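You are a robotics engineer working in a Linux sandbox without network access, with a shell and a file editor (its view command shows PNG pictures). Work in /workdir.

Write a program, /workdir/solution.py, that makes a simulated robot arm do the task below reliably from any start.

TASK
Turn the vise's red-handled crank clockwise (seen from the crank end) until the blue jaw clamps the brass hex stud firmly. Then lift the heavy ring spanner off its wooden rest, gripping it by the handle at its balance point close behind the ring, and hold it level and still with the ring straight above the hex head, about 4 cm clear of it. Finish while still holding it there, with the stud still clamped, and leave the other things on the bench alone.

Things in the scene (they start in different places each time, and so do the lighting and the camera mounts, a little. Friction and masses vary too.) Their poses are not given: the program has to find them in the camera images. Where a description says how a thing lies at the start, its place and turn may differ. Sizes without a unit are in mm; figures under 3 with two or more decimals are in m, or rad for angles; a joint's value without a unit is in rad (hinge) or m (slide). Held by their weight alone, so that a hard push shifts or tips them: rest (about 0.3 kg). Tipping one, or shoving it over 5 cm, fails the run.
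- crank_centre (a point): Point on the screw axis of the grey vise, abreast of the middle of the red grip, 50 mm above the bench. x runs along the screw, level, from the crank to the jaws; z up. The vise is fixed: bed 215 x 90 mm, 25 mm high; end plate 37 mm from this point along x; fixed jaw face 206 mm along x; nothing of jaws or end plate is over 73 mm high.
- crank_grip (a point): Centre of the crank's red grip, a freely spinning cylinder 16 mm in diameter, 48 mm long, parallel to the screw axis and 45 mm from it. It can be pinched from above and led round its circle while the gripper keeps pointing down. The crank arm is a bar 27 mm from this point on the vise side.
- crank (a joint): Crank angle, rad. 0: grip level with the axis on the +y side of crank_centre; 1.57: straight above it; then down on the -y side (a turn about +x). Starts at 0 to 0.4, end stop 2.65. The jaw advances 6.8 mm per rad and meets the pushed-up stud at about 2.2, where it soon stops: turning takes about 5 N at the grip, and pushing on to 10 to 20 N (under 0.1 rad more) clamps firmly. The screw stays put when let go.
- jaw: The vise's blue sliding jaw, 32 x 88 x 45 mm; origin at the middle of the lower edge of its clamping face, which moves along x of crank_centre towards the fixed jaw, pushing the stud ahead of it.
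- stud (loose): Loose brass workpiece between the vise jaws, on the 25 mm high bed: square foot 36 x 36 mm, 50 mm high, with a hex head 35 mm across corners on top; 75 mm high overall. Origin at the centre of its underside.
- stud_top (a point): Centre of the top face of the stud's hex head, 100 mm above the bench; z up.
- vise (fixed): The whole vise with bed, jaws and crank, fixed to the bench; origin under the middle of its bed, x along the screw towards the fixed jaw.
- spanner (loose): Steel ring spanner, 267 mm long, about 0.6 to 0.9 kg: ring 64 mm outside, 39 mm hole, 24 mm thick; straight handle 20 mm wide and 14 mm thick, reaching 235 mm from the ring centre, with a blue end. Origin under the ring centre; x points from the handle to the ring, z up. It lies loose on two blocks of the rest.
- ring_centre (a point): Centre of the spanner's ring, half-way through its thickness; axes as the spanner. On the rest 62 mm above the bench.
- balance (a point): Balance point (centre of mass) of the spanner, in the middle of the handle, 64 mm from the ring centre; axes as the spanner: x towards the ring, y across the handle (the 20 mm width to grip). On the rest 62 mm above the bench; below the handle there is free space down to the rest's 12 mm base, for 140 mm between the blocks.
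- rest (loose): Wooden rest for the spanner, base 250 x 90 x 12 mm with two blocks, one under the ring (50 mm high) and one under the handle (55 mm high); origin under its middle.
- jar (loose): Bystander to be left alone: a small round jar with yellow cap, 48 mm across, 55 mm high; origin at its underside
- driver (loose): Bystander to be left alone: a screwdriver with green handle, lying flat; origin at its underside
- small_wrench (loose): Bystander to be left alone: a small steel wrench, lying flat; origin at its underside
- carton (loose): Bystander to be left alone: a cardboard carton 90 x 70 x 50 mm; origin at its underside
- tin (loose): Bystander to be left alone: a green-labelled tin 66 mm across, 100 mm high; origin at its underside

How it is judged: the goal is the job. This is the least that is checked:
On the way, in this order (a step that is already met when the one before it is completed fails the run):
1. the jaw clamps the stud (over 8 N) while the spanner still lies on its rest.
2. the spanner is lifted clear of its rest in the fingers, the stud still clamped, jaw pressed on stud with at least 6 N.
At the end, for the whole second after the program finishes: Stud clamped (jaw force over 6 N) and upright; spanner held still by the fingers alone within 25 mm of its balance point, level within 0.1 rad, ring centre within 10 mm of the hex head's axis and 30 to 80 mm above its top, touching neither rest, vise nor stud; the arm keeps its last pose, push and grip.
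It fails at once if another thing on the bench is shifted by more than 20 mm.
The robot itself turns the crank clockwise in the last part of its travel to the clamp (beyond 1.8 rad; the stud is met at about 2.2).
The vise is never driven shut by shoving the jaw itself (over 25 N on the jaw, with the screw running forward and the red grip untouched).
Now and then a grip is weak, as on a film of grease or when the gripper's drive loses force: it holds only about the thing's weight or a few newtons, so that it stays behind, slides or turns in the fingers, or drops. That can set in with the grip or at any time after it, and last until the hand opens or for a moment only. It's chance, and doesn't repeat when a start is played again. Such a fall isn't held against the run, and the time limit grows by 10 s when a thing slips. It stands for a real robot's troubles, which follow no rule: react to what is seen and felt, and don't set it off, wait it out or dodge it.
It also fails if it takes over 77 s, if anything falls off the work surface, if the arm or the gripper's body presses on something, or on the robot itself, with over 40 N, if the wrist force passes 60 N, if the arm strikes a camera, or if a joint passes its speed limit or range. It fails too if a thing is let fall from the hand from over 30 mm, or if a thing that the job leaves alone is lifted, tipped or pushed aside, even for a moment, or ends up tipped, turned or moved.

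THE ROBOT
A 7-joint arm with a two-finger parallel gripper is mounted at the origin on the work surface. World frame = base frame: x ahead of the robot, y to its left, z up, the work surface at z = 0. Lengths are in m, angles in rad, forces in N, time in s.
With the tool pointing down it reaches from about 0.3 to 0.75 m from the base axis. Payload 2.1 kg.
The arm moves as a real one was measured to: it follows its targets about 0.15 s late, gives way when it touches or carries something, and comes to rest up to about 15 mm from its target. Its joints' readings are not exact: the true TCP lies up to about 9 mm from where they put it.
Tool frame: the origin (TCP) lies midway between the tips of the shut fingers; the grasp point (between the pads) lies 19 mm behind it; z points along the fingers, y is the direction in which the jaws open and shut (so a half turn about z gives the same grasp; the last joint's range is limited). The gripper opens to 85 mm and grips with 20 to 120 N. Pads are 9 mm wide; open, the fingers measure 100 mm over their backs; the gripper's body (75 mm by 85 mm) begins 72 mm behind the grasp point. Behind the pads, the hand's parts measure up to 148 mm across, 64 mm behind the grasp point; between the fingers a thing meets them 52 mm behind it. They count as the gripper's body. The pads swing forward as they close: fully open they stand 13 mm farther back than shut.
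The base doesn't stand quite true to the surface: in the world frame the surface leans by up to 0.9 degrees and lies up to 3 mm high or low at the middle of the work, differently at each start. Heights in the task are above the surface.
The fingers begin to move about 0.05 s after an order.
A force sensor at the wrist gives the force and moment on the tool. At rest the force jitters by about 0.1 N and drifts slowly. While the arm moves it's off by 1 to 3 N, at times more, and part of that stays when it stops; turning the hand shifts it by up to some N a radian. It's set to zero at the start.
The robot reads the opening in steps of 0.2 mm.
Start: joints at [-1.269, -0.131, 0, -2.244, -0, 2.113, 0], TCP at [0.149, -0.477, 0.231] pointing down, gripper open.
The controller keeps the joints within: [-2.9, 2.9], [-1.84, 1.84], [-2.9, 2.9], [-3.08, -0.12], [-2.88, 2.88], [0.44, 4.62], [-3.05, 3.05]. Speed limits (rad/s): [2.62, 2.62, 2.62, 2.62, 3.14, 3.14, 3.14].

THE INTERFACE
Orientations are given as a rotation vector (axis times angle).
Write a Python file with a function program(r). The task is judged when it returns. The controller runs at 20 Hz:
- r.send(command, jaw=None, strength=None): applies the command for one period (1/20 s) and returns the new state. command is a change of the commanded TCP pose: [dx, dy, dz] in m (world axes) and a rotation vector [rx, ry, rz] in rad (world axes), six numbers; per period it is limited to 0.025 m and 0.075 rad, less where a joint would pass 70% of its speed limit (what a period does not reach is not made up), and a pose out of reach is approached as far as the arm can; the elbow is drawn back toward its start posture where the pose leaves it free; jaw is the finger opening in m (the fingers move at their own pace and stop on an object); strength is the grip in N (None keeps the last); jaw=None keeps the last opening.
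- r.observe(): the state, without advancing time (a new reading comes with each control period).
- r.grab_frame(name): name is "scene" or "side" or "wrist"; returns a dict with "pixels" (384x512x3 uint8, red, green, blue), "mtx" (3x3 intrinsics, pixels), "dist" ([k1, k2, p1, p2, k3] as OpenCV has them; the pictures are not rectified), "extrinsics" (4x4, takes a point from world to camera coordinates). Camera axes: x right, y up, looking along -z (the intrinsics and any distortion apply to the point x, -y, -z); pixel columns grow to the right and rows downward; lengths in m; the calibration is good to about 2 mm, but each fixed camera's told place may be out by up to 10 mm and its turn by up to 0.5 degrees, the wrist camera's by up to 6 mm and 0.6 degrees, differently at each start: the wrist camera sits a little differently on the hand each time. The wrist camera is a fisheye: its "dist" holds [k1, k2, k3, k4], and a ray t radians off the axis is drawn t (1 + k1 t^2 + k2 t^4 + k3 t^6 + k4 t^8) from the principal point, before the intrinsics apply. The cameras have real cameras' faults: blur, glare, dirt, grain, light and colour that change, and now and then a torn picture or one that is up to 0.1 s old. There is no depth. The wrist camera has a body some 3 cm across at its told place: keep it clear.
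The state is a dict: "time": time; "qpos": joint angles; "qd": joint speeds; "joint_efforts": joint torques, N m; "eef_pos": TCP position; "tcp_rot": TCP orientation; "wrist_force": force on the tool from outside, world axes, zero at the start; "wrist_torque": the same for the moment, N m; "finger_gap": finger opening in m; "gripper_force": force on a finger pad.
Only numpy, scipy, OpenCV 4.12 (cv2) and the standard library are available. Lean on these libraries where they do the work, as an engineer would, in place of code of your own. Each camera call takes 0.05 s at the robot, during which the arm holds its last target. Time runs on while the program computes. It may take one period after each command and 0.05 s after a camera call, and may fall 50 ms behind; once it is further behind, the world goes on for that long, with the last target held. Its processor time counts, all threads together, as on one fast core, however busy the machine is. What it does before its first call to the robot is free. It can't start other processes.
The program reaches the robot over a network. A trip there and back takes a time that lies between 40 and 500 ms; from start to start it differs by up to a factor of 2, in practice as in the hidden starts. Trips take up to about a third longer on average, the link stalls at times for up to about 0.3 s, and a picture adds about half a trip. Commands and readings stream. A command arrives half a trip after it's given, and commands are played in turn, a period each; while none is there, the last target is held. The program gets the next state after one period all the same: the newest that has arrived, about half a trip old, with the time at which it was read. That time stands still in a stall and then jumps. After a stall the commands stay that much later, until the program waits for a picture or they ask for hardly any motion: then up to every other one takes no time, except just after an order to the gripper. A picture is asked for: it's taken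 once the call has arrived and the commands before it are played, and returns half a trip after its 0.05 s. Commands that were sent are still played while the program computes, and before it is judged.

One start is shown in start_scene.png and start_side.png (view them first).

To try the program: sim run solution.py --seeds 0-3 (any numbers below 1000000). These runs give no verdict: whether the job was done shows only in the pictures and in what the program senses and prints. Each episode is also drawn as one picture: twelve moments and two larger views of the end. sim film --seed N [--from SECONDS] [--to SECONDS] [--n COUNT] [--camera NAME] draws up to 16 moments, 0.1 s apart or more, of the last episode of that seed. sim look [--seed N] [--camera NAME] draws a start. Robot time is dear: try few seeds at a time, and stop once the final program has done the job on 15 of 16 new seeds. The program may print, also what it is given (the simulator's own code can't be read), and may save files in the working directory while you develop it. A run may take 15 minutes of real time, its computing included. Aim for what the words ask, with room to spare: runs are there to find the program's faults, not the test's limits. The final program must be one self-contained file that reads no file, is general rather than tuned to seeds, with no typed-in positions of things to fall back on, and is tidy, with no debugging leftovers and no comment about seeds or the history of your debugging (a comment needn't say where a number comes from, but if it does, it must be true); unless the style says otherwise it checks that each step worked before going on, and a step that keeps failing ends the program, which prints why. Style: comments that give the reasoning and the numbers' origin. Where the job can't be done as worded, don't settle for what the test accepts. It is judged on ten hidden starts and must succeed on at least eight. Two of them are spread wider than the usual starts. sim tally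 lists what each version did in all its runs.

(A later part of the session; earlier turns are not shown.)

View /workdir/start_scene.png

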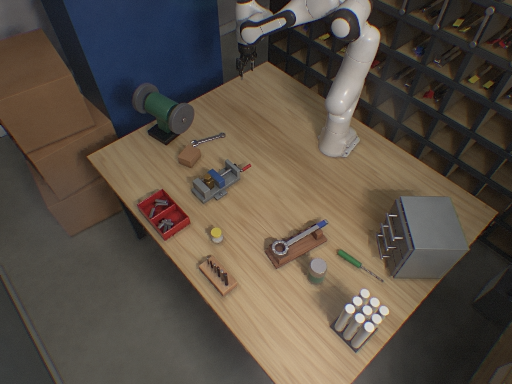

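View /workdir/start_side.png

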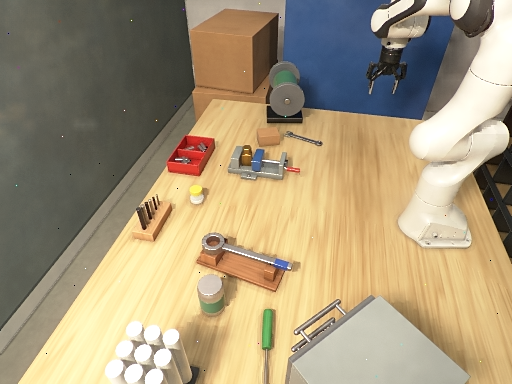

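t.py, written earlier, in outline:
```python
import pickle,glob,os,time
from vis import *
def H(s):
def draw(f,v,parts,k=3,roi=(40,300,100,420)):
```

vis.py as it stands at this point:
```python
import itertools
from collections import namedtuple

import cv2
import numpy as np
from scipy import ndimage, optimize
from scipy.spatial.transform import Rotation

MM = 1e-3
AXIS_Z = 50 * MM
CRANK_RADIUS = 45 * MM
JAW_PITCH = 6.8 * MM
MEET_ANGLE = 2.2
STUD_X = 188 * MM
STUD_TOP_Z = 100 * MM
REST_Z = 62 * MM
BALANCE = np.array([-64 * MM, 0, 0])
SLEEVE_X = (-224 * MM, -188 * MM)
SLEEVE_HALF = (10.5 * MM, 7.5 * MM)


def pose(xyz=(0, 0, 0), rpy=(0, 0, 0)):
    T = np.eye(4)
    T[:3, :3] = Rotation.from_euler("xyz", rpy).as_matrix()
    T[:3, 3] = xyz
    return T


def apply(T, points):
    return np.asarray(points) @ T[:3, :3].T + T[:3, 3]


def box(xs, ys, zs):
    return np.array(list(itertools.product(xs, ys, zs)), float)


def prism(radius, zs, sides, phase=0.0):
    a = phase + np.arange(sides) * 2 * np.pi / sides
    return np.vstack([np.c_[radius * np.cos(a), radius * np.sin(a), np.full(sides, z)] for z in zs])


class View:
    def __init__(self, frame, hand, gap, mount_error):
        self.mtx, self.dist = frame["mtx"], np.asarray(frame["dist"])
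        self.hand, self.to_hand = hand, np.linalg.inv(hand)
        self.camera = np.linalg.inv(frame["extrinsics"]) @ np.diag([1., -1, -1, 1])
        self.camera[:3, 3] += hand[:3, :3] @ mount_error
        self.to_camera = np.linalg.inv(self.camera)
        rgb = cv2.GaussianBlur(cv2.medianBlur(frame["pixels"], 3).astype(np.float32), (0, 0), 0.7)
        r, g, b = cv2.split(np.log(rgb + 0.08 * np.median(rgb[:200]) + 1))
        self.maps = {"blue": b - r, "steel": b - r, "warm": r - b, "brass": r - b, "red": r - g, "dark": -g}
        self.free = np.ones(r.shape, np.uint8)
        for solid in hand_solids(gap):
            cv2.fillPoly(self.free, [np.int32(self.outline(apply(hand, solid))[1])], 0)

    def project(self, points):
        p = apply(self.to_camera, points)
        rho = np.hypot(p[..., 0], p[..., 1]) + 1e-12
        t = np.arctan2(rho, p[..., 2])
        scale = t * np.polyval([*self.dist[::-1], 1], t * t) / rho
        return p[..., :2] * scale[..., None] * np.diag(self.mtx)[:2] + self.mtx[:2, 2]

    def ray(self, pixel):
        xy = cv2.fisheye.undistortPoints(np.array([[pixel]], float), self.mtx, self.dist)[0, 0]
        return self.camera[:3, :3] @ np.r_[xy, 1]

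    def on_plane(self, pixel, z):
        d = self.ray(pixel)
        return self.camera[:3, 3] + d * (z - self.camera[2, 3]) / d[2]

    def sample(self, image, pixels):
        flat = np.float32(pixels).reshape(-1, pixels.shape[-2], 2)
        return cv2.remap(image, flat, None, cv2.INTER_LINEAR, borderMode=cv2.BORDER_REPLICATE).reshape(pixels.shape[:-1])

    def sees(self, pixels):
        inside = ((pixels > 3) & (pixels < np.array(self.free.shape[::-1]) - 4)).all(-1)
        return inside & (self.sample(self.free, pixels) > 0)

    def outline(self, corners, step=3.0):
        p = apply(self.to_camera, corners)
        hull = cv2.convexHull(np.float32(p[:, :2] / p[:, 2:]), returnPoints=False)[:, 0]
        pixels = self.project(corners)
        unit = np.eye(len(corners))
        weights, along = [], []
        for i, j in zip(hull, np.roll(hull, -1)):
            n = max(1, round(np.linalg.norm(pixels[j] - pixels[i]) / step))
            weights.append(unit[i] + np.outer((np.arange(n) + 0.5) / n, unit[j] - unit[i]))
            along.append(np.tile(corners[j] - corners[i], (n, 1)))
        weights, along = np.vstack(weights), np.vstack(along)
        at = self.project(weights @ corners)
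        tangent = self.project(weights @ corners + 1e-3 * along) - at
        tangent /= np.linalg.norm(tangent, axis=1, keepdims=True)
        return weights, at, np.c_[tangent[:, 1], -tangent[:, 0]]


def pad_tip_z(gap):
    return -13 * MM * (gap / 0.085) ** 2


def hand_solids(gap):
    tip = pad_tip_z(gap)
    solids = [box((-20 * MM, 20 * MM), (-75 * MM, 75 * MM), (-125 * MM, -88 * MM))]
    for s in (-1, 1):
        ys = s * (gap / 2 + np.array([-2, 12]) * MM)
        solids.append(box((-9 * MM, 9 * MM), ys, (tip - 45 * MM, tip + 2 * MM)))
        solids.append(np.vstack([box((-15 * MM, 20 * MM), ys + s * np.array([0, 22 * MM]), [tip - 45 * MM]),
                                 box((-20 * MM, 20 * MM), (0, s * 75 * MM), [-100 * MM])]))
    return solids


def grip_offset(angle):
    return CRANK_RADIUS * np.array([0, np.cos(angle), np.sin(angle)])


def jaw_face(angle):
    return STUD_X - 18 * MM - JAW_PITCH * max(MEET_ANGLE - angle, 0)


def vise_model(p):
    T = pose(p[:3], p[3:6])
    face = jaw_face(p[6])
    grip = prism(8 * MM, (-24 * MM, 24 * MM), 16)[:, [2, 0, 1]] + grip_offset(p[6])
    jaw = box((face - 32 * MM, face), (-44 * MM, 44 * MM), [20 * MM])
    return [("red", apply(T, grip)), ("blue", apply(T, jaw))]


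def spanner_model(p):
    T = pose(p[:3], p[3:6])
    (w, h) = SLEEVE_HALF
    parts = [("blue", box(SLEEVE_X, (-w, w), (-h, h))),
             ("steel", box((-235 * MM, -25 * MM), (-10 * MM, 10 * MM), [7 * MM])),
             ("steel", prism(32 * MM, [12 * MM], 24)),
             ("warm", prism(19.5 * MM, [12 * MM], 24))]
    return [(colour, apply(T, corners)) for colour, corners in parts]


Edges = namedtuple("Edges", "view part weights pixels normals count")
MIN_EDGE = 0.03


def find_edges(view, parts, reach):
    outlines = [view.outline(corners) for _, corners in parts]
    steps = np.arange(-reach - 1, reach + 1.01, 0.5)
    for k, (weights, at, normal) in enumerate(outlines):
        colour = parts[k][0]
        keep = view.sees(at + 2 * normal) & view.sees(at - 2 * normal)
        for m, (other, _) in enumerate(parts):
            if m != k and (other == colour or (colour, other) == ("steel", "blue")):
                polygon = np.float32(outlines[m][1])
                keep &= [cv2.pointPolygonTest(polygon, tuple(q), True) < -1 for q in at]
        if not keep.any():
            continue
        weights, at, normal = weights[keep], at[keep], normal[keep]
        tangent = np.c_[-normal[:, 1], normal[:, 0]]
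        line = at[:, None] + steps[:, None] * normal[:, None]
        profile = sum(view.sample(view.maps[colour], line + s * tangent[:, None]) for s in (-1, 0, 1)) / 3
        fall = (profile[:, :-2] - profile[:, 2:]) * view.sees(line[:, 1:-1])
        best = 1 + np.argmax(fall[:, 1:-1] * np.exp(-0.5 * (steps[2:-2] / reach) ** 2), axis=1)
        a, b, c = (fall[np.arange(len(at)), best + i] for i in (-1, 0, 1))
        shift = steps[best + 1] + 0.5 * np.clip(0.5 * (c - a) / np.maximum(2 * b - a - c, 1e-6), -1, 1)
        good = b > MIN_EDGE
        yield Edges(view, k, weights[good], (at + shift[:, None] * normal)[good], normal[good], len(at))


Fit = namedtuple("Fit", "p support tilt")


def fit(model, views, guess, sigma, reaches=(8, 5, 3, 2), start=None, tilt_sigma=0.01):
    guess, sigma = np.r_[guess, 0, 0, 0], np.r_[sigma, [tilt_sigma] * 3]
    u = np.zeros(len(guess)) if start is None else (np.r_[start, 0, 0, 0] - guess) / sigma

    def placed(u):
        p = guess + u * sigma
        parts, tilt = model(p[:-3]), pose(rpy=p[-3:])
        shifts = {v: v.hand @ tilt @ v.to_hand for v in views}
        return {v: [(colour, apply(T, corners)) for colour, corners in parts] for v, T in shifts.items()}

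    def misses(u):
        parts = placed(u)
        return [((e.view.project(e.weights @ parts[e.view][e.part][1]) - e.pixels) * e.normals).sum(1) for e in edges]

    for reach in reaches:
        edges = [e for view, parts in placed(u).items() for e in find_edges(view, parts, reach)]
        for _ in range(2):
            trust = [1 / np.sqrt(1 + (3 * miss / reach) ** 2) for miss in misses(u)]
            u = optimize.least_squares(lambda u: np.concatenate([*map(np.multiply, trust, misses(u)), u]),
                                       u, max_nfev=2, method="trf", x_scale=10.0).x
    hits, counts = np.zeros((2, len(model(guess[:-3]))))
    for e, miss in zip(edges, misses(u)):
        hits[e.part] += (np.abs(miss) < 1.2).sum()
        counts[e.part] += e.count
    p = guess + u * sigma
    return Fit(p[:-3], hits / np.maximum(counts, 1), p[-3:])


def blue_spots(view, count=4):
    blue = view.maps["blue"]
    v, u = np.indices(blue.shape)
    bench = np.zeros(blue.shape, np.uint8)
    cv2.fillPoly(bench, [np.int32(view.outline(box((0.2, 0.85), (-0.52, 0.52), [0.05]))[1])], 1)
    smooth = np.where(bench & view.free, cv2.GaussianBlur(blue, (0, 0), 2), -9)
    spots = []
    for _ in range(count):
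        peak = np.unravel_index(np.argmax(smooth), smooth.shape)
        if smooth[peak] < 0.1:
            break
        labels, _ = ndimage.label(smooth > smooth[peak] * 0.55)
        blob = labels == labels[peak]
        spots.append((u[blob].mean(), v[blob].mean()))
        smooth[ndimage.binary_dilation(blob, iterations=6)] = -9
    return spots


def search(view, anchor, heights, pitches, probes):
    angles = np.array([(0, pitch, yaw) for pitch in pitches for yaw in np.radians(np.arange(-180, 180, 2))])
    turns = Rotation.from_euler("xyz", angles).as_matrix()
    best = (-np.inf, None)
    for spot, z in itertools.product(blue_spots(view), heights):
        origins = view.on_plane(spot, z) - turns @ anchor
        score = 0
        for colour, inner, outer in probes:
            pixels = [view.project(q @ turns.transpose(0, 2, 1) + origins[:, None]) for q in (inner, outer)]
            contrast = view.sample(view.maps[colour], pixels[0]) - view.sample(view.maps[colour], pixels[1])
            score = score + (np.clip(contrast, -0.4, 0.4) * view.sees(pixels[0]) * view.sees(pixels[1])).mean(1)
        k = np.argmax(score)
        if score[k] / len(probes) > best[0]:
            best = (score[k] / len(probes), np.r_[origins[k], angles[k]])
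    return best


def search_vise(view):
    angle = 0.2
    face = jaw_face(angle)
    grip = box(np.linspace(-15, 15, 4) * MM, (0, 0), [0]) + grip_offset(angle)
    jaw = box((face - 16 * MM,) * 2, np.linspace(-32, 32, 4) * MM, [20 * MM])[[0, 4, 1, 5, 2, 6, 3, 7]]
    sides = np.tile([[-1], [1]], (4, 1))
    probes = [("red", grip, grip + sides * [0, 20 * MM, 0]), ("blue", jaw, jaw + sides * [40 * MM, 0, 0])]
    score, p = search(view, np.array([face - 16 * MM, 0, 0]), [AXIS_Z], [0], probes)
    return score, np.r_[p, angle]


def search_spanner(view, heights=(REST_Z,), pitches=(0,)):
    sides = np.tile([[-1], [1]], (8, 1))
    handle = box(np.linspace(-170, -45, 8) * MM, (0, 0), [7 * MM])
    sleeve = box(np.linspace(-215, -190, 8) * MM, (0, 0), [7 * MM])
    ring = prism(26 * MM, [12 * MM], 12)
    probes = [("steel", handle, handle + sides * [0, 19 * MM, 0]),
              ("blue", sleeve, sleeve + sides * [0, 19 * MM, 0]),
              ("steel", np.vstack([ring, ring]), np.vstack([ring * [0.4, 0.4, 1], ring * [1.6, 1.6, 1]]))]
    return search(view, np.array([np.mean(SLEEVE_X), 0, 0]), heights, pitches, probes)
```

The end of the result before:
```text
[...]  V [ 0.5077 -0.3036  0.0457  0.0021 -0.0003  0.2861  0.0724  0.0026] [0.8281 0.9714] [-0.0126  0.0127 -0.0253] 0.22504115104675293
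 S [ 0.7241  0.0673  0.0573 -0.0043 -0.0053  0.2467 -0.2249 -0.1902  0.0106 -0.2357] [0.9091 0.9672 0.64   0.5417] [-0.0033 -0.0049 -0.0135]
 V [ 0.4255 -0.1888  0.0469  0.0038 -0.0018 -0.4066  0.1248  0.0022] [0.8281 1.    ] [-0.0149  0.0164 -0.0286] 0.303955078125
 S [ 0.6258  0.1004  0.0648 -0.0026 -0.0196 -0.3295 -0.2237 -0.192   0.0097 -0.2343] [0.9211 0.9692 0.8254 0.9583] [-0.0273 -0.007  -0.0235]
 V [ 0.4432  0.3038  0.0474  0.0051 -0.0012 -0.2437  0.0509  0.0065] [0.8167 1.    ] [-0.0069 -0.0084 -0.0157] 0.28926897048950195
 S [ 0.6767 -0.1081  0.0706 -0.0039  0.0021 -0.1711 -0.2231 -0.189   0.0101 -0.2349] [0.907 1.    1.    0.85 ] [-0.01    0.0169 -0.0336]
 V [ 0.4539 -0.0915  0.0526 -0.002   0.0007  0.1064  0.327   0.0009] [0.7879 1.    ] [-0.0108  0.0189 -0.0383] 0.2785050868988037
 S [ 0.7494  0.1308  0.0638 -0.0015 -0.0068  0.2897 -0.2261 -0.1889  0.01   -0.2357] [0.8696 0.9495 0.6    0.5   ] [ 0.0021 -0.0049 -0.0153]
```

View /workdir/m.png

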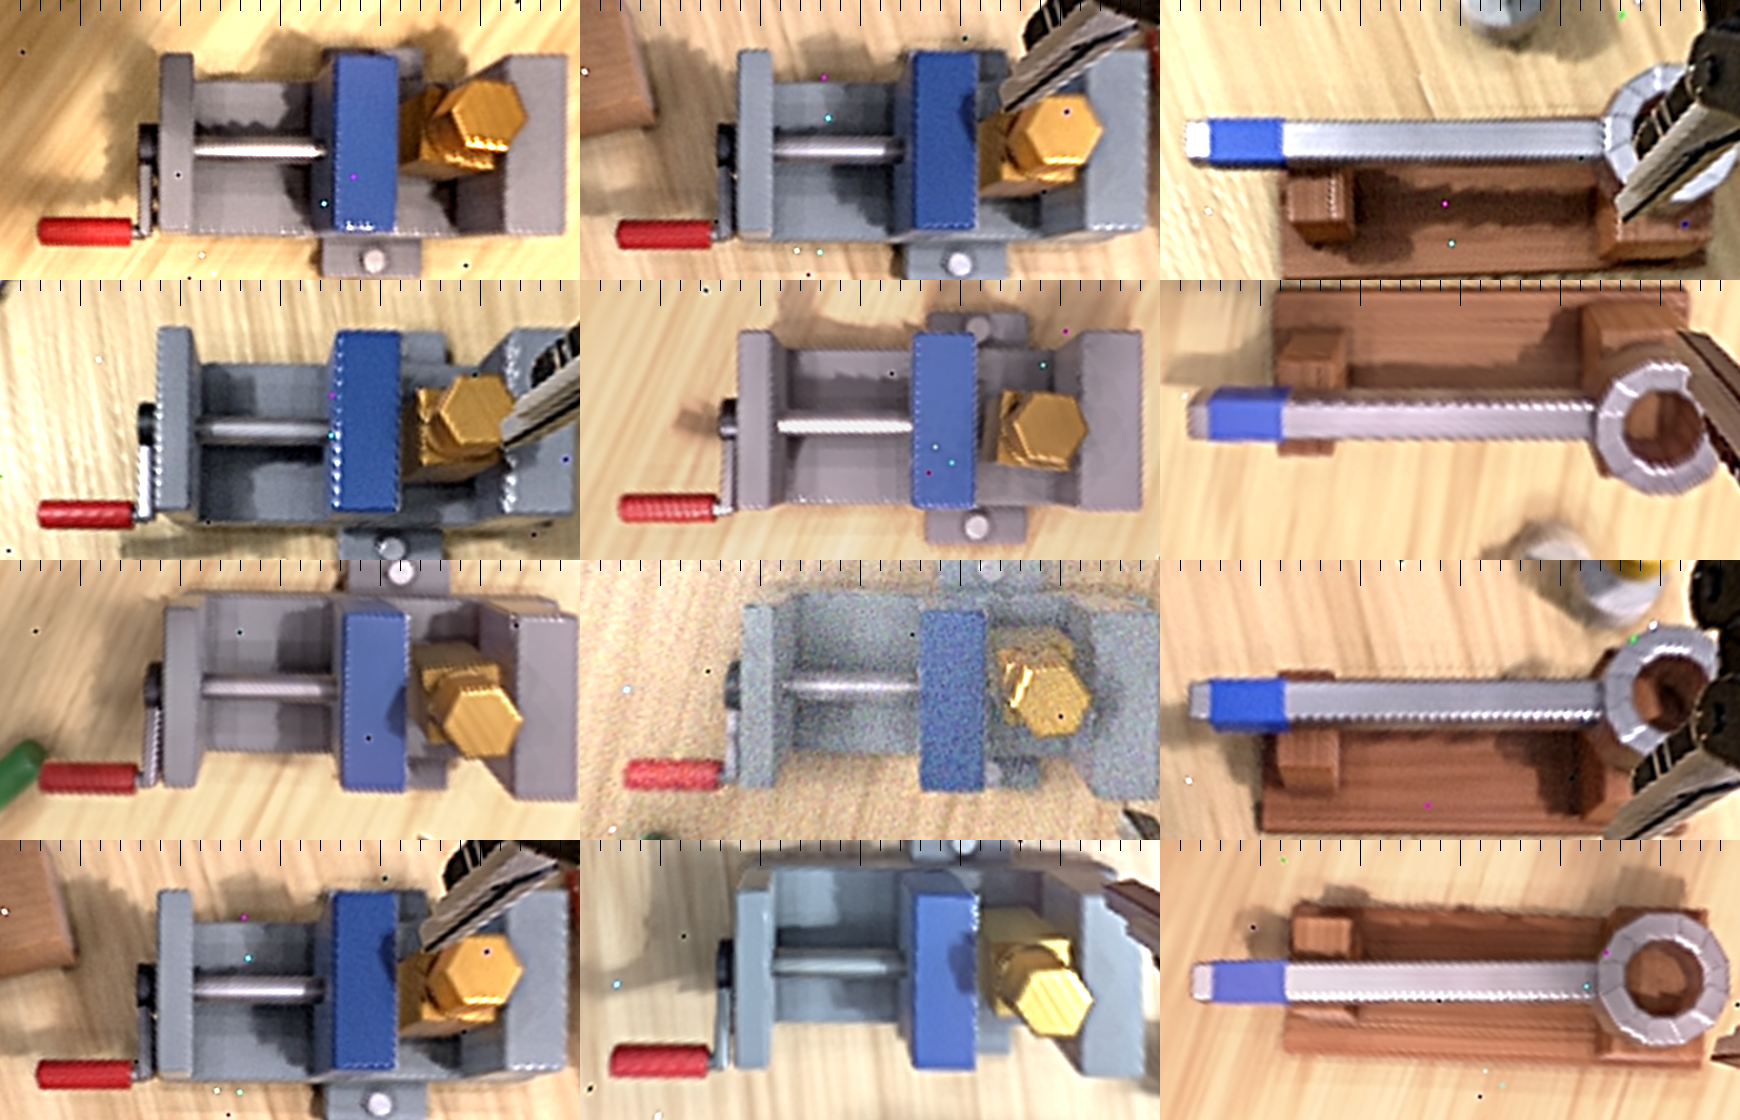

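```bash
cd /workdir; cat > ba.py <<'E'
from t import *
import sys
def run(w,mode):
    X,Y=np.meshgrid(np.arange(.15,.9,.0015),np.arange(-.55,.55,.0015))
    P=np.dstack([X,Y,X*0]);ims=[];ms=[]
    for f,v in w:
        px=v.project(P);g=np.log(cv2.medianBlur(f['pixels'],3).astype(np.float32).mean(2)+8)
        g=cv2.remap(g,np.float32(px),None,cv2.INTER_CUBIC);g=cv2.GaussianBlur(g,(0,0),1.2)-cv2.GaussianBlur(g,(0,0),8)
        ims.append(g);ms.append(v.sees(px)&(np.linalg.norm(px-[255,191],axis=2)<175))
    obs=[]
    for i,j in itertools.combinations(range(len(w)),2):
        for a in range(40,ims[0].shape[0]-40,24):
            for b in range(40,ims[0].shape[1]-40,24):
                if not(ms[i][a-22:a+22,b-22:b+22].all() and ms[j][a-30:a+30,b-30:b+30].all()):continue
                c=cv2.matchTemplate(ims[j][a-34:a+35,b-34:b+35],ims[i][a-22:a+23,b-22:b+23],cv2.TM_CCOEFF_NORMED)
                y,x=np.unravel_index(c.argmax(),c.shape)
                if c.max()<.8 or min(x,y)<1 or max(x,y)>23 or ims[i][a-22:a+23,b-22:b+23].std()>.06:continue
                sx=.5*(c[y,x+1]-c[y,x-1])/(2*c[y,x]-c[y,x+1]-c[y,x-1]);sy=.5*(c[y+1,x]-c[y-1,x])/(2*c[y,x]-c[y+1,x]-c[y-1,x])
                q=P[a,b]+np.array([x+sx-12,y+sy-12,0])*.0015
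                obs.append((i,j,*P[a,b],*q))
    obs=np.array(obs);I,J=obs[:,0].astype(int),obs[:,1].astype(int)
    C=np.array([v.camera[:3,3] for f,v in w]);Rh=np.array([v.hand[:3,:3] for f,v in w]);n=len(w)
    def res(p,per):
        R=Rh@Rotation.from_rotvec(p[:3]+per*p[6:6+3*n].reshape(n,3)).as_matrix()@Rh.transpose(0,2,1)
        def hit(I,q):
            d=np.einsum('nij,nj->ni',R[I],q-C[I]);nrm=np.r_[p[4:6],1];c=C[I]-[.5,0,0]
            return C[I]+d*((p[3]-c@nrm)/(d@nrm))[:,None]
        return np.r_[((hit(I,obs[:,2:5])-hit(J,obs[:,5:8]))[:,:2]*1000).ravel(),p[6:]*100]
    for per in(0,1):
        r=optimize.least_squares(res,np.zeros(6+3*n),args=(per,),loss='cauchy',f_scale=.7,x_scale=.01)
        print(len(obs),'tilt',r.x[:3],'plane',r.x[3:6],'med mm',np.median(np.abs(r.fun[:-3*n].reshape(-1,2)),0))
    print(r.x[6:].reshape(n,3).T)
log,fr=pickle.load(open('data/e0.pkl','rb'))
run([(f,View(f,H(s),s['finger_gap'],np.zeros(3))) for n,f,s in fr if n=='wrist'][1:8],0)
for w in load(): run(w[1:],0)
E
python3 ba.py
```

```text
1189 tilt [ 0.0199 -0.0075  0.0419] plane [ 0.007  -0.022  -0.0121] med mm [0.4632 2.6362]
1189 tilt [ 0.0173 -0.0136  0.0374] plane [ 0.0062 -0.0043 -0.0063] med mm [0.173 2.154]
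[[ 0.0054  0.0011 -0.0047 -0.0043  0.0021  0.0064 -0.0065]
 [ 0.0041  0.0005 -0.002  -0.002   0.0017  0.0009 -0.0027]
 [-0.0006 -0.0009 -0.0013 -0.0005  0.001   0.0011  0.0011]]
158 tilt [ 0.0038 -0.0126  0.0374] plane [0.002  0.0157 0.0099] med mm [0.32  1.871]
158 tilt [0.0046 0.0163 0.034 ] plane [ 0.005  -0.0186  0.0128] med mm [0.109  1.3617]
[[ 0.0003 -0.0063  0.0046]
 [-0.0042  0.0001  0.004 ]
 [-0.0019 -0.0002  0.0022]]
163 tilt [ 0.0162 -0.0201  0.0366] plane [ 0.0023 -0.0066  0.0084] med mm [0.2148 1.958 ]
163 tilt [ 0.0133 -0.0074  0.0336] plane [ 0.0018 -0.0232  0.0035] med mm [0.1754 1.7793]
[[ 0.0018 -0.0005 -0.0012]
 [-0.0019 -0.0007  0.0029]
 [-0.0007  0.0003  0.0004]]
161 tilt [ 0.0065 -0.0179  0.0318] plane [0.0071 0.0068 0.0085] med mm [0.3321 2.3179]
161 tilt [0.0052 0.0012 0.0292] plane [ 0.0089 -0.0277  0.011 ] med mm [0.2087 1.9258]
[[ 0.001  -0.0059  0.0029]
 [-0.0028 -0.0003  0.0034]
 [-0.0014 -0.0002  0.0016]]
169 tilt [ 0.0102 -0.0089  0.0401] plane [-0.0037  0.0279  0.0125] med mm [0.3981 2.1251]
169 tilt [0.0082 0.0001 0.0368] plane [-0.0003 -0.0007  0.0121] med mm [0.1924 1.9348]
[[ 0.0008 -0.0058  0.0032]
 [-0.0011 -0.0013  0.0027]
 [-0.0012 -0.0001  0.0013]]
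177 tilt [ 0.0178 -0.0099  0.0392] plane [-0.0011  0.006  -0.0097] med mm [0.3837 2.6566]
177 tilt [ 0.0173 -0.0047  0.0338] plane [ 0.0052 -0.0243 -0.0048] med mm [0.2211 1.9836]
[[-0.0003 -0.0108  0.0066]
 [-0.0003 -0.0025  0.0029]
 [-0.0018  0.0007  0.0011]]
86 tilt [ 0.0154 -0.0164  0.0377] plane [ 0.0077  0.0305 -0.006 ] med mm [0.2895 2.9138]
86 tilt [ 0.0104 -0.0537  0.0302] plane [ 0.0111  0.0811 -0.0033] med mm [0.2302 3.2572]
[[ 0.0008 -0.0031  0.0019]
 [ 0.0057 -0.0081  0.    ]
 [-0.0015  0.0005  0.0009]]
152 tilt [ 0.0093 -0.0183  0.0406] plane [ 0.0021 -0.0066 -0.0044] med mm [0.3329 2.5045]
152 tilt [ 0.0114 -0.0066  0.0294] plane [ 0.0054 -0.0315 -0.0086] med mm [0.1438 2.087 ]
[[ 0.0002 -0.0071  0.0052]
 [-0.0003 -0.0041  0.0093]
 [-0.0014  0.0007  0.0006]]
```

```bash
cd /workdir; sed -i 's/\[tilt_sigma\] \* 3\]/tilt_sigma]/; s/tilt_sigma=0.01/tilt_sigma=(0.015,0.015,0.05)/' vis.py; python3 t2.py; cat > t3.py <<'E'
from t import *
out=[]
for w in load():
    f,v=w[0];v.free[:]=1
    parts=[('dark',apply(v.hand,box((-.0045,.0045),(s*.0427,s*.0447),(-.013,-.050)))) for s in(-1,1)]
    out.append(np.hstack([draw(f,v,parts,7,(210,280,195,240)),draw(f,v,parts,7,(210,280,305,350))]))
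cv2.imwrite('p.png',np.vstack([np.hstack(out[:3]),np.hstack(out[3:6])]))
E
python3 t3.py
```

View /workdir/p.png

```text
 V [ 0.4735  0.1577  0.0512 -0.0045 -0.0058 -0.6254 -0.0584  0.0039] [0.7969 0.9195] [-0.0002  0.0004 -0.0269] 0.32379817962646484
 S [ 0.661  -0.2753  0.0741 -0.0084 -0.0062 -0.3068 -0.2217 -0.1874  0.01   -0.2323] [1.     0.9774 0.9808 0.9231] [ 0.0083  0.0056 -0.0384]
 V [ 0.4676 -0.3141  0.0496 -0.0054 -0.      0.1533 -0.039   0.0057] [0.6935 0.8718] [-0.0242  0.0023 -0.037 ] 0.3110058307647705
 S [ 0.7076  0.1012  0.063  -0.0027 -0.0067  0.3744 -0.226  -0.1915  0.0102 -0.2378] [0.8372 1.     0.7778 0.8182] [ 0.0013  0.0067 -0.0238]
 V [ 0.4984  0.3048  0.0522  0.0041 -0.0003 -0.4322  0.1524  0.0068] [0.7419 0.9359] [-0.0055 -0.0002 -0.0204] 0.3518364429473877
 S [ 0.6831 -0.0663  0.0726  0.0024 -0.0083 -0.2074 -0.2255 -0.1906  0.0101 -0.2361] [0.9756 1.     0.8333 0.9091] [-0.0057  0.0129 -0.0363]
 V [ 0.5073 -0.3023  0.045   0.0009 -0.0002  0.2745  0.0239  0.0036] [0.8594 1.    ] [-0.0154  0.0021 -0.0369] 0.2838773727416992
 S [ 0.7226  0.0656  0.0563 -0.0058 -0.0024  0.2348 -0.2262 -0.1909  0.0106 -0.2377] [0.9773 0.9919 0.7391 0.5833] [-0.0021  0.0023 -0.0272]
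 V [ 0.4262 -0.1864  0.0444  0.0034 -0.0016 -0.4175  0.1298  0.0029] [0.8281 1.    ] [-0.0189  0.0071 -0.0368] 0.3182644844055176
 S [ 0.6231  0.1019  0.0664 -0.0016 -0.0069 -0.3372 -0.2219 -0.1905  0.0097 -0.2358] [0.8947 0.9913 0.9048 0.9167] [-0.0353  0.0031 -0.0317]
 V [ 0.4433  0.3054  0.0474  0.0057 -0.0004 -0.251   0.0874  0.0063] [0.8 1. ] [-0.0075 -0.0003 -0.0245] 0.3296780586242676
 S [ 0.679  -0.1075  0.0702 -0.0038 -0.0034 -0.1813 -0.2237 -0.1895  0.0102 -0.2355] [0.9535 1.     1.     1.    ] [-0.0164  0.0067 -0.0446]
 V [ 0.4572 -0.09    0.0523 -0.0021 -0.0011  0.0979  0.2719  0.0012] [0.8182 1.    ] [-0.0121  0.0019 -0.0512] 0.30687808990478516
 S [ 0.7493  0.1295  0.0627 -0.0014 -0.0031  0.2795 -0.2274 -0.1902  0.0101 -0.2348] [0.8913 0.9286 0.6    0.5556] [ 0.0027  0.003  -0.0252]
```

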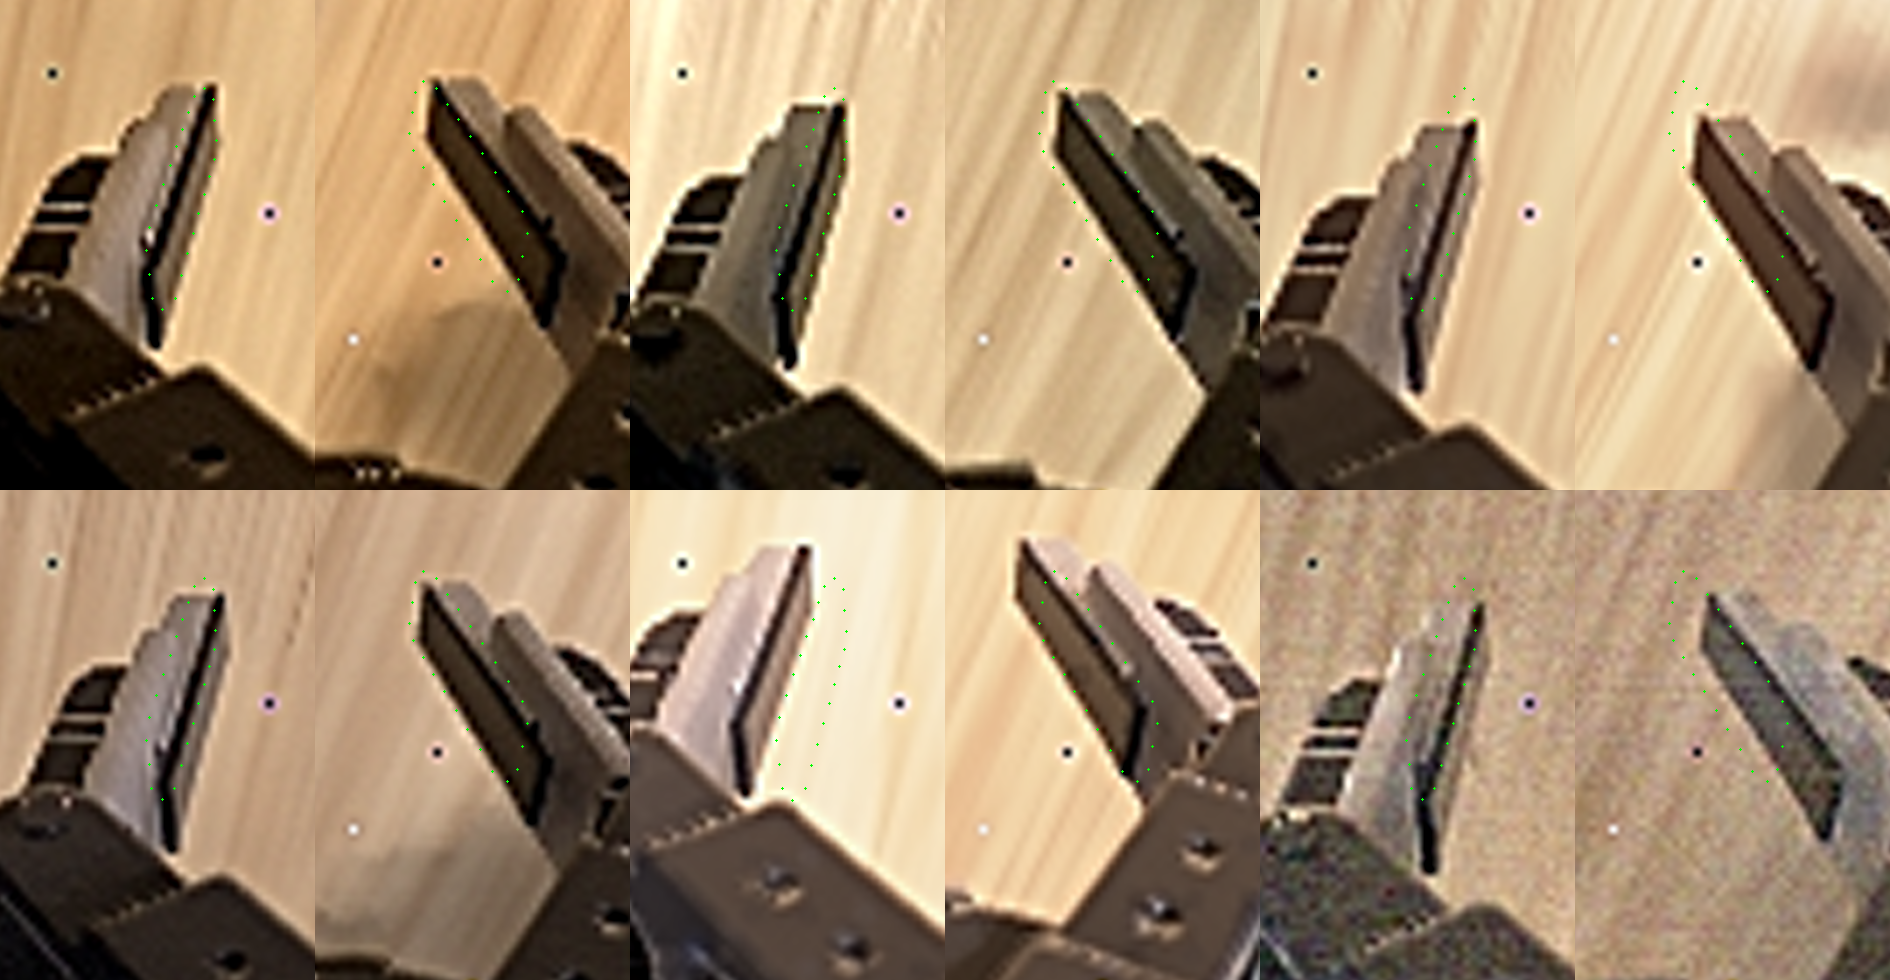

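```bash
cd /workdir; cat >> vis.py <<'E'


def pad_lines(gap):
    y, tip = gap / 2 + 0.7 * MM, pad_tip_z(gap)
    length = box([-4.5 * MM], (-y, y), tip - np.linspace(1, 37, 13) * MM)
    heel = box(np.linspace(-3.5, 4, 6) * MM, (-y, y), [tip - 38 * MM])
    return np.vstack([length, heel])


def mount_error(frame, hand, gap):
    view = View(frame, hand, gap, np.zeros(3))
    grey = np.log(cv2.GaussianBlur(frame["pixels"].astype(np.float32).mean(2), (0, 0), 0.6) + 15)
    ridge = cv2.morphologyEx(grey, cv2.MORPH_BLACKHAT, np.ones((5, 5), np.uint8))
    ridge = np.sqrt(cv2.GaussianBlur(np.float32(ridge), (0, 0), 0.6))
    best = np.zeros(3)
    for span, n in ((9 * MM, 19), (1 * MM, 9)):
        shifts = best + box(*[np.linspace(-span, span, n)] * 3)
        score = view.sample(ridge, view.project(apply(hand, pad_lines(gap) - shifts[:, None]))).mean(1)
        best = shifts[np.argmax(score)]
    return best, score.max()
E
cat > t3.py <<'E'
from t import *
out=[]
for w in load():
    t=time.time()
    es=[mount_error(f,v.hand,.0854) for f,v in w];print([((e*1000).round(1).tolist(),round(float(s),2)) for e,s in es],time.time()-t)
    f,v=w[0];v=View(f,v.hand,.0854,es[0][0]);
    im=draw(f,v,[],7,(0,384,0,512))
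    for q in v.project(apply(v.hand,pad_lines(.0854))): cv2.circle(im,tuple(np.int32(np.round((q+.5)*7-.5)).tolist()),2,(0,255,0),-1)
    out.append(im[205*7:295*7:2,180*7:370*7:2])
cv2.imwrite('p.png',np.vstack([np.hstack(out[:3]),np.hstack(out[3:6])]))
E
python3 t3.py
```

View /workdir/p.png

```text
[([0.7, 0.7, 7.8], 0.71), ([1.0, 0.5, 7.7], 0.67), ([1.2, 0.5, 8.5], 0.67), ([1.0, 0.7, 7.8], 0.7)] 0.4045603275299072
[([-1.0, 0.7, 8.2], 0.68), ([-1.0, 0.5, 8.5], 0.67), ([-1.0, 0.7, 8.8], 0.69), ([-1.0, 0.7, 8.2], 0.7)] 0.35851502418518066
[([-2.5, 1.0, 10.0], 0.69), ([-2.5, 0.7, 10.0], 0.65), ([-2.5, 0.7, 10.0], 0.65), ([-2.5, 1.0, 10.0], 0.64)] 0.3393723964691162
[([-3.0, 1.5, 4.8], 0.73), ([-2.8, 1.2, 4.5], 0.64), ([-2.3, 2.0, 4.7], 0.64), ([-3.0, 1.2, 4.5], 0.67)] 0.37761759757995605
[([3.5, -4.0, 4.0], 0.73), ([3.8, -4.0, 4.2], 0.65), ([3.8, -4.0, 4.5], 0.66), ([3.5, -3.8, 4.0], 0.7)] 0.3303806781768799
[([-1.3, 2.5, 10.0], 0.68), ([-1.5, 2.2, 10.0], 0.64), ([-1.5, 2.2, 10.0], 0.64), ([-1.0, 2.5, 10.0], 0.69)] 0.3584604263305664
[([-1.0, -1.0, 8.0], 0.68), ([-1.0, -1.3, 7.5], 0.54), ([-1.3, -1.3, 7.2], 0.48), ([-1.0, -1.0, 7.8], 0.53)] 0.32891178131103516
```

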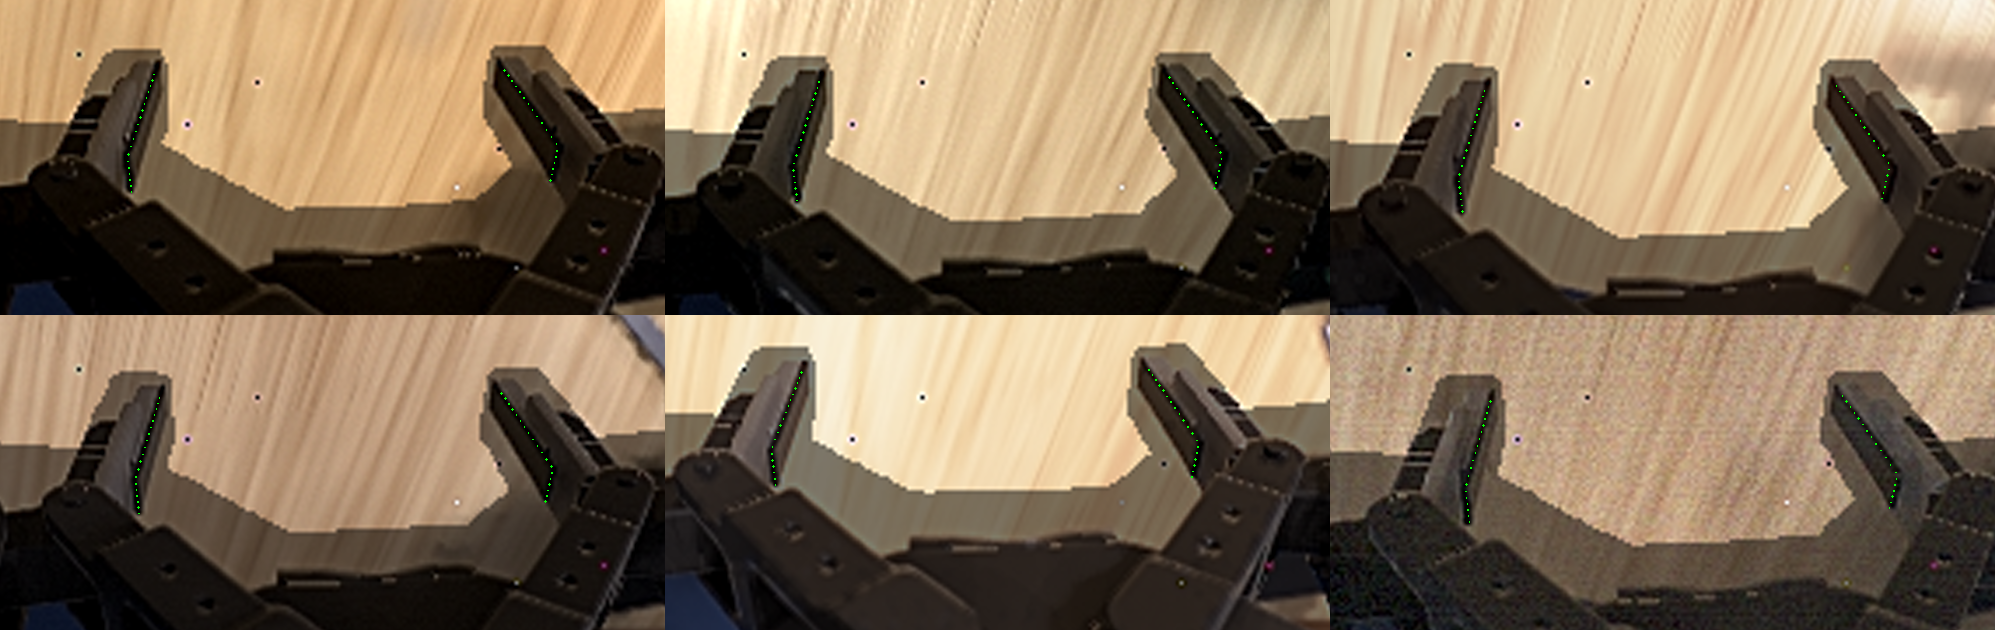

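```bash
cd /workdir; python3 - <<'E'
s=open('vis.py').read()
a=s.index('def fit(');b=s.index("    def placed")
s=s[:a]+'''def fit(model, views, guess, sigma, tilt, tilt_sigma, reaches=(8, 5, 3, 2)):
    guess, sigma = np.r_[guess, tilt], np.r_[sigma, tilt_sigma]
    u = np.zeros(len(guess))

'''+s[b:]
s=s.replace("""pose(rpy=p[-3:])
""","""pose(rpy=-p[-3:])
""")
s=s.replace("SLEEVE_X = (-224 * MM, -188 * MM)","SLEEVE_X = (-225 * MM, -190 * MM)").replace("(10.5 * MM, 7.5 * MM)","(10.2 * MM, 7.2 * MM)")
s=s.replace("(-24 * MM, 24 * MM), 16)","(-24 * MM, 22 * MM), 16)").replace("(-44 * MM, 44 * MM), [20 * MM])","(-44 * MM, 44 * MM), [22 * MM])")
s=s.replace("return STUD_X - 18 * MM - JAW_PITCH","return STUD_X - 16 * MM - JAW_PITCH")
s=s.replace("y, tip = gap / 2 + 0.7 * MM, pad_tip_z(gap)","y, tip = gap / 2 + 0.7 * MM, pad_tip_z(gap) - 7 * MM")
s=s.replace("def spanner_model","""def clamped_model(p):
    foot = box((-18 * MM, 18 * MM), (-18 * MM, 18 * MM), (-28 * MM, -25 * MM))
    T = pose(p[:3], p[3:6]) @ pose((STUD_X + p[7], p[8], STUD_TOP_Z - AXIS_Z))
    return vise_model(p) + [("brass", apply(T, foot)), ("brass", apply(T, prism(17.5 * MM, (-14 * MM, 0), 6, p[9])))]


def spanner_model""")
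open('vis.py','w').write(s)
E
cat > ctl.py <<'E'


PERIOD = 0.05
OPEN = 0.085
GRASP_DEPTH = 19 * MM
DOWN = pose(rpy=(np.pi, 0, 0))
OVERVIEW = (0.6, 0.0, 0.3)


class Failure(Exception):
    pass


def turn_between(a, b):
    return Rotation.from_matrix(b[:3, :3] @ a[:3, :3].T).as_rotvec()


def difference(a, b):
    return np.r_[b[:3, 3] - a[:3, 3], turn_between(a, b)]


def shifted(T, d):
    out = T.copy()
    out[:3, 3] += d[:3]
    if len(d) == 6:
        out[:3, :3] = Rotation.from_rotvec(d[3:]).as_matrix() @ T[:3, :3]
    return out


def parameters(T):
    return np.r_[T[:3, 3], Rotation.from_matrix(T[:3, :3]).as_euler("xyz")]


def above(p, offset):
    return pose(p[:3], (0, 0, p[5])) @ pose(offset) @ DOWN


class Arm:
    def __init__(self, robot):
        self.robot = robot
        self.state = robot.observe()
        self.command = self.reading()
        self.tilt = np.zeros(3)
        self.mount = np.zeros(3)

    def reading(self):
        T = pose(self.state["eef_pos"])
        T[:3, :3] = Rotation.from_rotvec(self.state["tcp_rot"]).as_matrix()
        return T

    def hand(self):
        return self.reading() @ pose(rpy=self.tilt)

    def say(self, text):
        print(f"{self.state['time']:5.1f} s  {text}")

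    def step(self, change=np.zeros(6), **gripper):
        self.command = shifted(self.command, change)
        self.state = self.robot.send(change, **gripper)

    def wait(self, seconds):
        forces = []
        for _ in range(round(seconds / PERIOD)):
            self.step()
            forces.append(self.state["wrist_force"])
        return np.mean(forces, axis=0)

    def glide(self, change, speed, stop=None):
        seconds = max(np.linalg.norm(change[:3]) / speed, np.linalg.norm(change[3:]) / 0.8,
                      np.sqrt(np.linalg.norm(change[:3]) / 0.2), 0.2)
        progress = 0.5 - 0.5 * np.cos(np.linspace(0, np.pi, int(seconds / PERIOD) + 2))
        for share in np.diff(progress):
            self.step(change * share)
            if stop and stop():
                return False
        return True

    def move(self, goal, speed=0.25, stop=None):
        return self.glide(difference(self.command, goal @ np.linalg.inv(pose(rpy=self.tilt))), speed, stop)

    def nudge(self, goal, speed=0.1, stop=None):
        return self.glide(difference(self.hand(), goal), speed, stop)

    def rest(self):
        self.wait(0.25)
        for _ in range(20):
            if np.abs(self.state["qd"]).max() < 0.015:
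                break
            self.step()

    def trim(self, goal, tolerance=1.5 * MM, seconds=1.5, stop=None):
        self.wait(0.25)
        for _ in range(round(seconds / PERIOD)):
            error = difference(self.hand(), goal)
            if np.linalg.norm(error[:3]) < tolerance and np.linalg.norm(error[3:]) < 0.015:
                break
            if stop and stop():
                return False
            self.step(0.13 * error)
        return True

    def jaws(self, gap, strength=None):
        self.step(jaw=gap, strength=strength)
        gaps = []
        while len(gaps) < 30 and (len(gaps) < 7 or abs(gaps[-1] - gaps[-4]) > 0.5 * MM):
            self.step()
            gaps.append(self.state["finger_gap"])
        return gaps[-1]

    def look(self):
        self.rest()
        frame = self.robot.grab_frame("wrist")
        self.state = self.robot.observe()
        return View(frame, self.reading(), self.state["finger_gap"], self.mount)

    def calibrate(self):
        frame = self.robot.grab_frame("wrist")
        self.mount, score = mount_error(frame, self.reading(), self.state["finger_gap"])
        self.say(f"mount {self.mount / MM} {score}")


VISE_SIGMA = [0.02, 0.02, 0.01, 0.01, 0.01, 0.1, 0.2]
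SPANNER_SIGMA = [0.02, 0.02, 0.01, 0.01, 0.015, 0.1]
TILT_SIGMA = [0.012, 0.012, 0.04]


def measure(arm, name, model, views, guess, sigma, tilt_sigma=TILT_SIGMA):
    result = fit(model, views, guess, sigma, arm.tilt, tilt_sigma)
    arm.tilt = result.tilt
    arm.say(f"{name} {result.p} {result.support} {result.tilt}")
    return result.p


def turn_crank(arm, vise):
    frame = pose(vise[:3], (0, 0, vise[5]))
    zero = arm.wait(0.15)
    gap = arm.jaws(0, 80)
    arm.say(f"crank gap {gap}")
    grasp = lambda: apply(np.linalg.inv(frame), apply(arm.hand(), [0, 0, -GRASP_DEPTH]))
    centre = grasp() - grip_offset(vise[6])
    firm = 0
    for _ in range(300):
        _, y, z = grasp() - centre
        angle = np.arctan2(z, y)
        tangent = frame[:3, :3] @ [0, -np.sin(angle), np.cos(angle)]
        push = zero - arm.state["wrist_force"]
        firm = firm + 1 if push @ tangent > 15 else 0
        if firm >= 6 or angle > 2.6 or arm.state["finger_gap"] < 0.01:
            break
        arm.step(np.r_[0.002 * PERIOD * (18 * tangent - push), 0, 0, 0])
    arm.say(f"turned {angle} {push @ tangent} {push}")
    for _ in range(14):
        arm.step(np.r_[0.002 * PERIOD * (arm.state["wrist_force"] - zero), 0, 0, 0])
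    arm.jaws(0.045)


def program(r):
    np.set_printoptions(precision=4, suppress=True, linewidth=200)
    arm = Arm(r)
    arm.calibrate()
    arm.move(pose(OVERVIEW) @ DOWN, 0.3)
    over = arm.look()
    a, vise = search_vise(over)
    b, spanner = search_spanner(over)
    arm.say(f"{a} {vise} {b} {spanner}")
    arm.move(above(vise, (0.14, 0, 0.13)))
    views = [over, arm.look()]
    vise = measure(arm, "vise", vise_model, views, vise, VISE_SIGMA)
    grip = grip_offset(vise[6]) + [-4 * MM, 0, -GRASP_DEPTH]
    arm.move(above(vise, grip + [0, 0, 0.07]))
    views.append(arm.look())
    vise = measure(arm, "vise", vise_model, views, vise, VISE_SIGMA)
    grip = grip_offset(vise[6]) + [-4 * MM, 0, -GRASP_DEPTH]
    arm.step(jaw=0.05)
    arm.move(above(vise, grip), 0.1)
    arm.trim(above(vise, grip))
    arm.look()
    turn_crank(arm, vise)
    arm.glide(np.array([0, 0, 0.08, 0, 0, 0]), 0.15)
    arm.step(jaw=OPEN)
    arm.move(above(vise, (0.19, 0, 0.13)))
    views = [arm.look()]
    arm.move(above(vise, (0.124, 0, 0.085)))
    views.append(arm.look())
    vise = measure(arm, "stud", clamped_model, views, np.r_[vise[:6], 2.25, 0, 0, 0], VISE_SIGMA + [0.003, 0.01, 0.2], [0.004] * 3)
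    stud = pose(apply(pose(vise[:3], vise[3:6]), (STUD_X + vise[7], vise[8], 0.05)), (0, 0, vise[5]))
    stud_tilt = arm.tilt
    arm.move(above(spanner, (-0.01, 0, 0.13)))
    views = [over, arm.look()]
    spanner = measure(arm, "spanner", spanner_model, views, spanner, SPANNER_SIGMA, [0.006] * 3)
    arm.move(above(spanner, BALANCE + [0, 0, 0.045]))
    views.append(arm.look())
    spanner = measure(arm, "spanner", spanner_model, views, spanner, SPANNER_SIGMA, [0.006] * 3)
    grasp = above(spanner, BALANCE - [0, 0, GRASP_DEPTH])
    arm.step(jaw=0.055)
    arm.move(grasp, 0.1)
    arm.trim(grasp)
    arm.say(f"gap {arm.jaws(0, 120)}")
    held = np.linalg.inv(arm.hand()) @ pose(spanner[:3], spanner[3:6])

    def inspect(held):
        view = arm.look()
        base = arm.hand() @ held
        res = fit(lambda p: spanner_model(parameters(base @ pose(p[:3], p[3:]))), [view], np.zeros(6), [.005, .005, .005, .005, .03, .03], arm.tilt, [1e-5] * 3)
        held = held @ pose(res.p[:3], res.p[3:])
        arm.say(f"held {parameters(DOWN @ held)} {res.support} F {arm.state['wrist_force']} {arm.state['wrist_torque']} {arm.state['gripper_force']} {arm.state['finger_gap']}")
        return held
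    held = inspect(held)
    arm.glide(np.array([0, 0, 0.03, 0, 0, 0]), 0.05)
    held = inspect(held)
    arm.glide(np.array([0, 0, 0.08, 0, 0, 0]), 0.1)
    held = inspect(held)
    arm.tilt = stud_tilt
    ring = stud @ pose((0, 0, 0.052))
    arm.move(pose((0, 0, 0.015)) @ ring @ np.linalg.inv(held), 0.15)
    for _ in range(3):
        held = inspect(held)
        arm.trim(ring @ np.linalg.inv(held))
        arm.say(f"err {difference(arm.hand() @ held, ring)}")
E
cat > rec.py <<'E'


import pickle as _pk, traceback as _tb
_program = program
class _Rec:
    def __init__(s, r): s.r = r; s.log = []; s.fr = []
    def observe(s): return s.r.observe()
    def send(s, c, **k):
        st = s.r.send(c, **k); s.log.append((np.array(c), k, st)); return st
    def grab_frame(s, n):
        f = s.r.grab_frame(n); s.fr.append((n, f, s.r.observe())); return f
def program(r):
    q = _Rec(r)
    try: _program(q)
    except Exception: print(_tb.format_exc())
    for n in ("scene", "side", "wrist"): q.grab_frame(n)
    import zlib
    name = "r%05d" % (zlib.crc32(q.fr[0][1]["pixels"].tobytes()) % 100000)
    print("saved", name)
    _pk.dump((q.log, q.fr), open(f"data/{name}.pkl", "wb"))
E
python3 -c "
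from scipy.spatial.transform import Rotation as R
print((R.from_rotvec([0,0,1.269])*R.from_rotvec([-2.52905102,1.86147752,0.00286])).as_matrix().round(2))"
cat vis.py ctl.py rec.py > dev.py; sim run dev.py --seeds 21-21
```

```text
[[ 1. -0. -0.]
 [-0. -1. -0.]
 [-0.  0. -1.]]
seed 21: ran (41.75 s, 0.89 s of it while the program computed)
  peaks (forces smoothed over 0.04 s; joint_speed as a share of its limit): {'wrist_N': 16.16, 'joint_speed': 0.42}
  printed:
      0.0 s  mount [0.75 0.75 0.75] 0.7181130647659302
      3.8 s  0.4000000059604645 [ 0.4712  0.1559  0.05    0.      0.     -0.6283  0.2   ] 0.3886389434337616 [ 0.6744 -0.2805  0.062   0.      0.     -0.2793]
      6.0 s  vise [ 0.4765  0.158   0.0496 -0.0019 -0.0032 -0.6308  0.0186] [0.8413 0.8913] [0.0055 0.0013 0.0338]
      8.5 s  vise [ 0.4777  0.1581  0.0492 -0.0036 -0.0052 -0.6382  0.0512] [0.8365 0.9348] [0.0032 0.0046 0.0396]
     11.9 s  crank gap 0.012636
     17.9 s  turned 2.237323758175805 15.686228652691707 [ -6.2091 -10.6825  -9.7618]
     22.8 s  stud [ 0.4763  0.1579  0.0482 -0.0057 -0.0162 -0.6301  2.238   0.0025 -0.0074  0.0206] [0.9342 0.9915 0.9302 1.    ] [0.0041 0.0035 0.0402]
     25.9 s  spanner [ 0.6642 -0.2758  0.0678 -0.0004 -0.0037 -0.3144] [0.8537 0.952  0.9048 0.875 ] [0.0028 0.0023 0.0437]
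     27.6 s  spanner [ 0.6635 -0.2756  0.0689 -0.001  -0.011  -0.314 ] [0.8667 0.9345 0.9605 0.8947] [0.0025 0.0009 0.0442]
     29.8 s  gap 0.015444
     30.2 s  held [ 0.0592  0.0001  0.0131 -0.0004 -0.0091 -0.0053] [0.9302 0.7755 0.     0.    ] F [ 0.2128  0.1799 -1.4653] [-0.0137  0.0239  0.0106] 119.38801886513829 0.015444
     31.3 s  held [ 0.0595  0.0004  0.0105 -0.001  -0.0012 -0.0047] [0.9535 0.7188 0.     0.    ] F [-0.1467  0.0452 -7.4826] [0.0329 0.1583 0.0205] 118.63915437832475 0.015444
     32.7 s  held [ 0.0584 -0.0004  0.0069 -0.0022  0.0102 -0.0091] [0.9302 0.9388 0.     0.    ] F [-0.2375  0.1302 -7.5213] [-0.0195  0.1281 -0.0094] 118.63965307362378 0.015444
     35.4 s  held [ 0.0568  0.0042 -0.002  -0.004   0.0398  0.0114] [0.814  0.7113 0.     0.    ] F [ 0.1594 -0.1738 -7.5504] [-0.0266 -0.0981 -0.0068] 118.6573708592914 0.015444
     36.4 s  err [-0.0005 -0.0007  0.0013  0.0006 -0.0064 -0.0023]
     37.8 s  held [ 0.057   0.0045 -0.0077 -0.0051  0.069   0.015 ] [0.7674 0.6327 0.     0.    ] F [-0.2473 -0.0456 -7.2051] [0.1342 0.1624 0.0181] 118.61034778878093 0.015444
     38.6 s  err [-0.0003 -0.0002  0.0018 -0.0046 -0.0054  0.0019]
     39.1 s  held [ 0.0566  0.0048 -0.0131 -0.0067  0.0957  0.0157] [0.8605 0.7629 0.     0.    ] F [ 0.0883 -0.039  -7.4243] [ 0.1371  0.2    -0.0176] 118.6271859635599 0.015444
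     40.0 s  err [-0.0005 -0.0006  0.0016 -0.003  -0.0063 -0.0005]
    saved r89963
seed 21 drawn, picture: /workdir/pics/film_9_21.png
1 run
```

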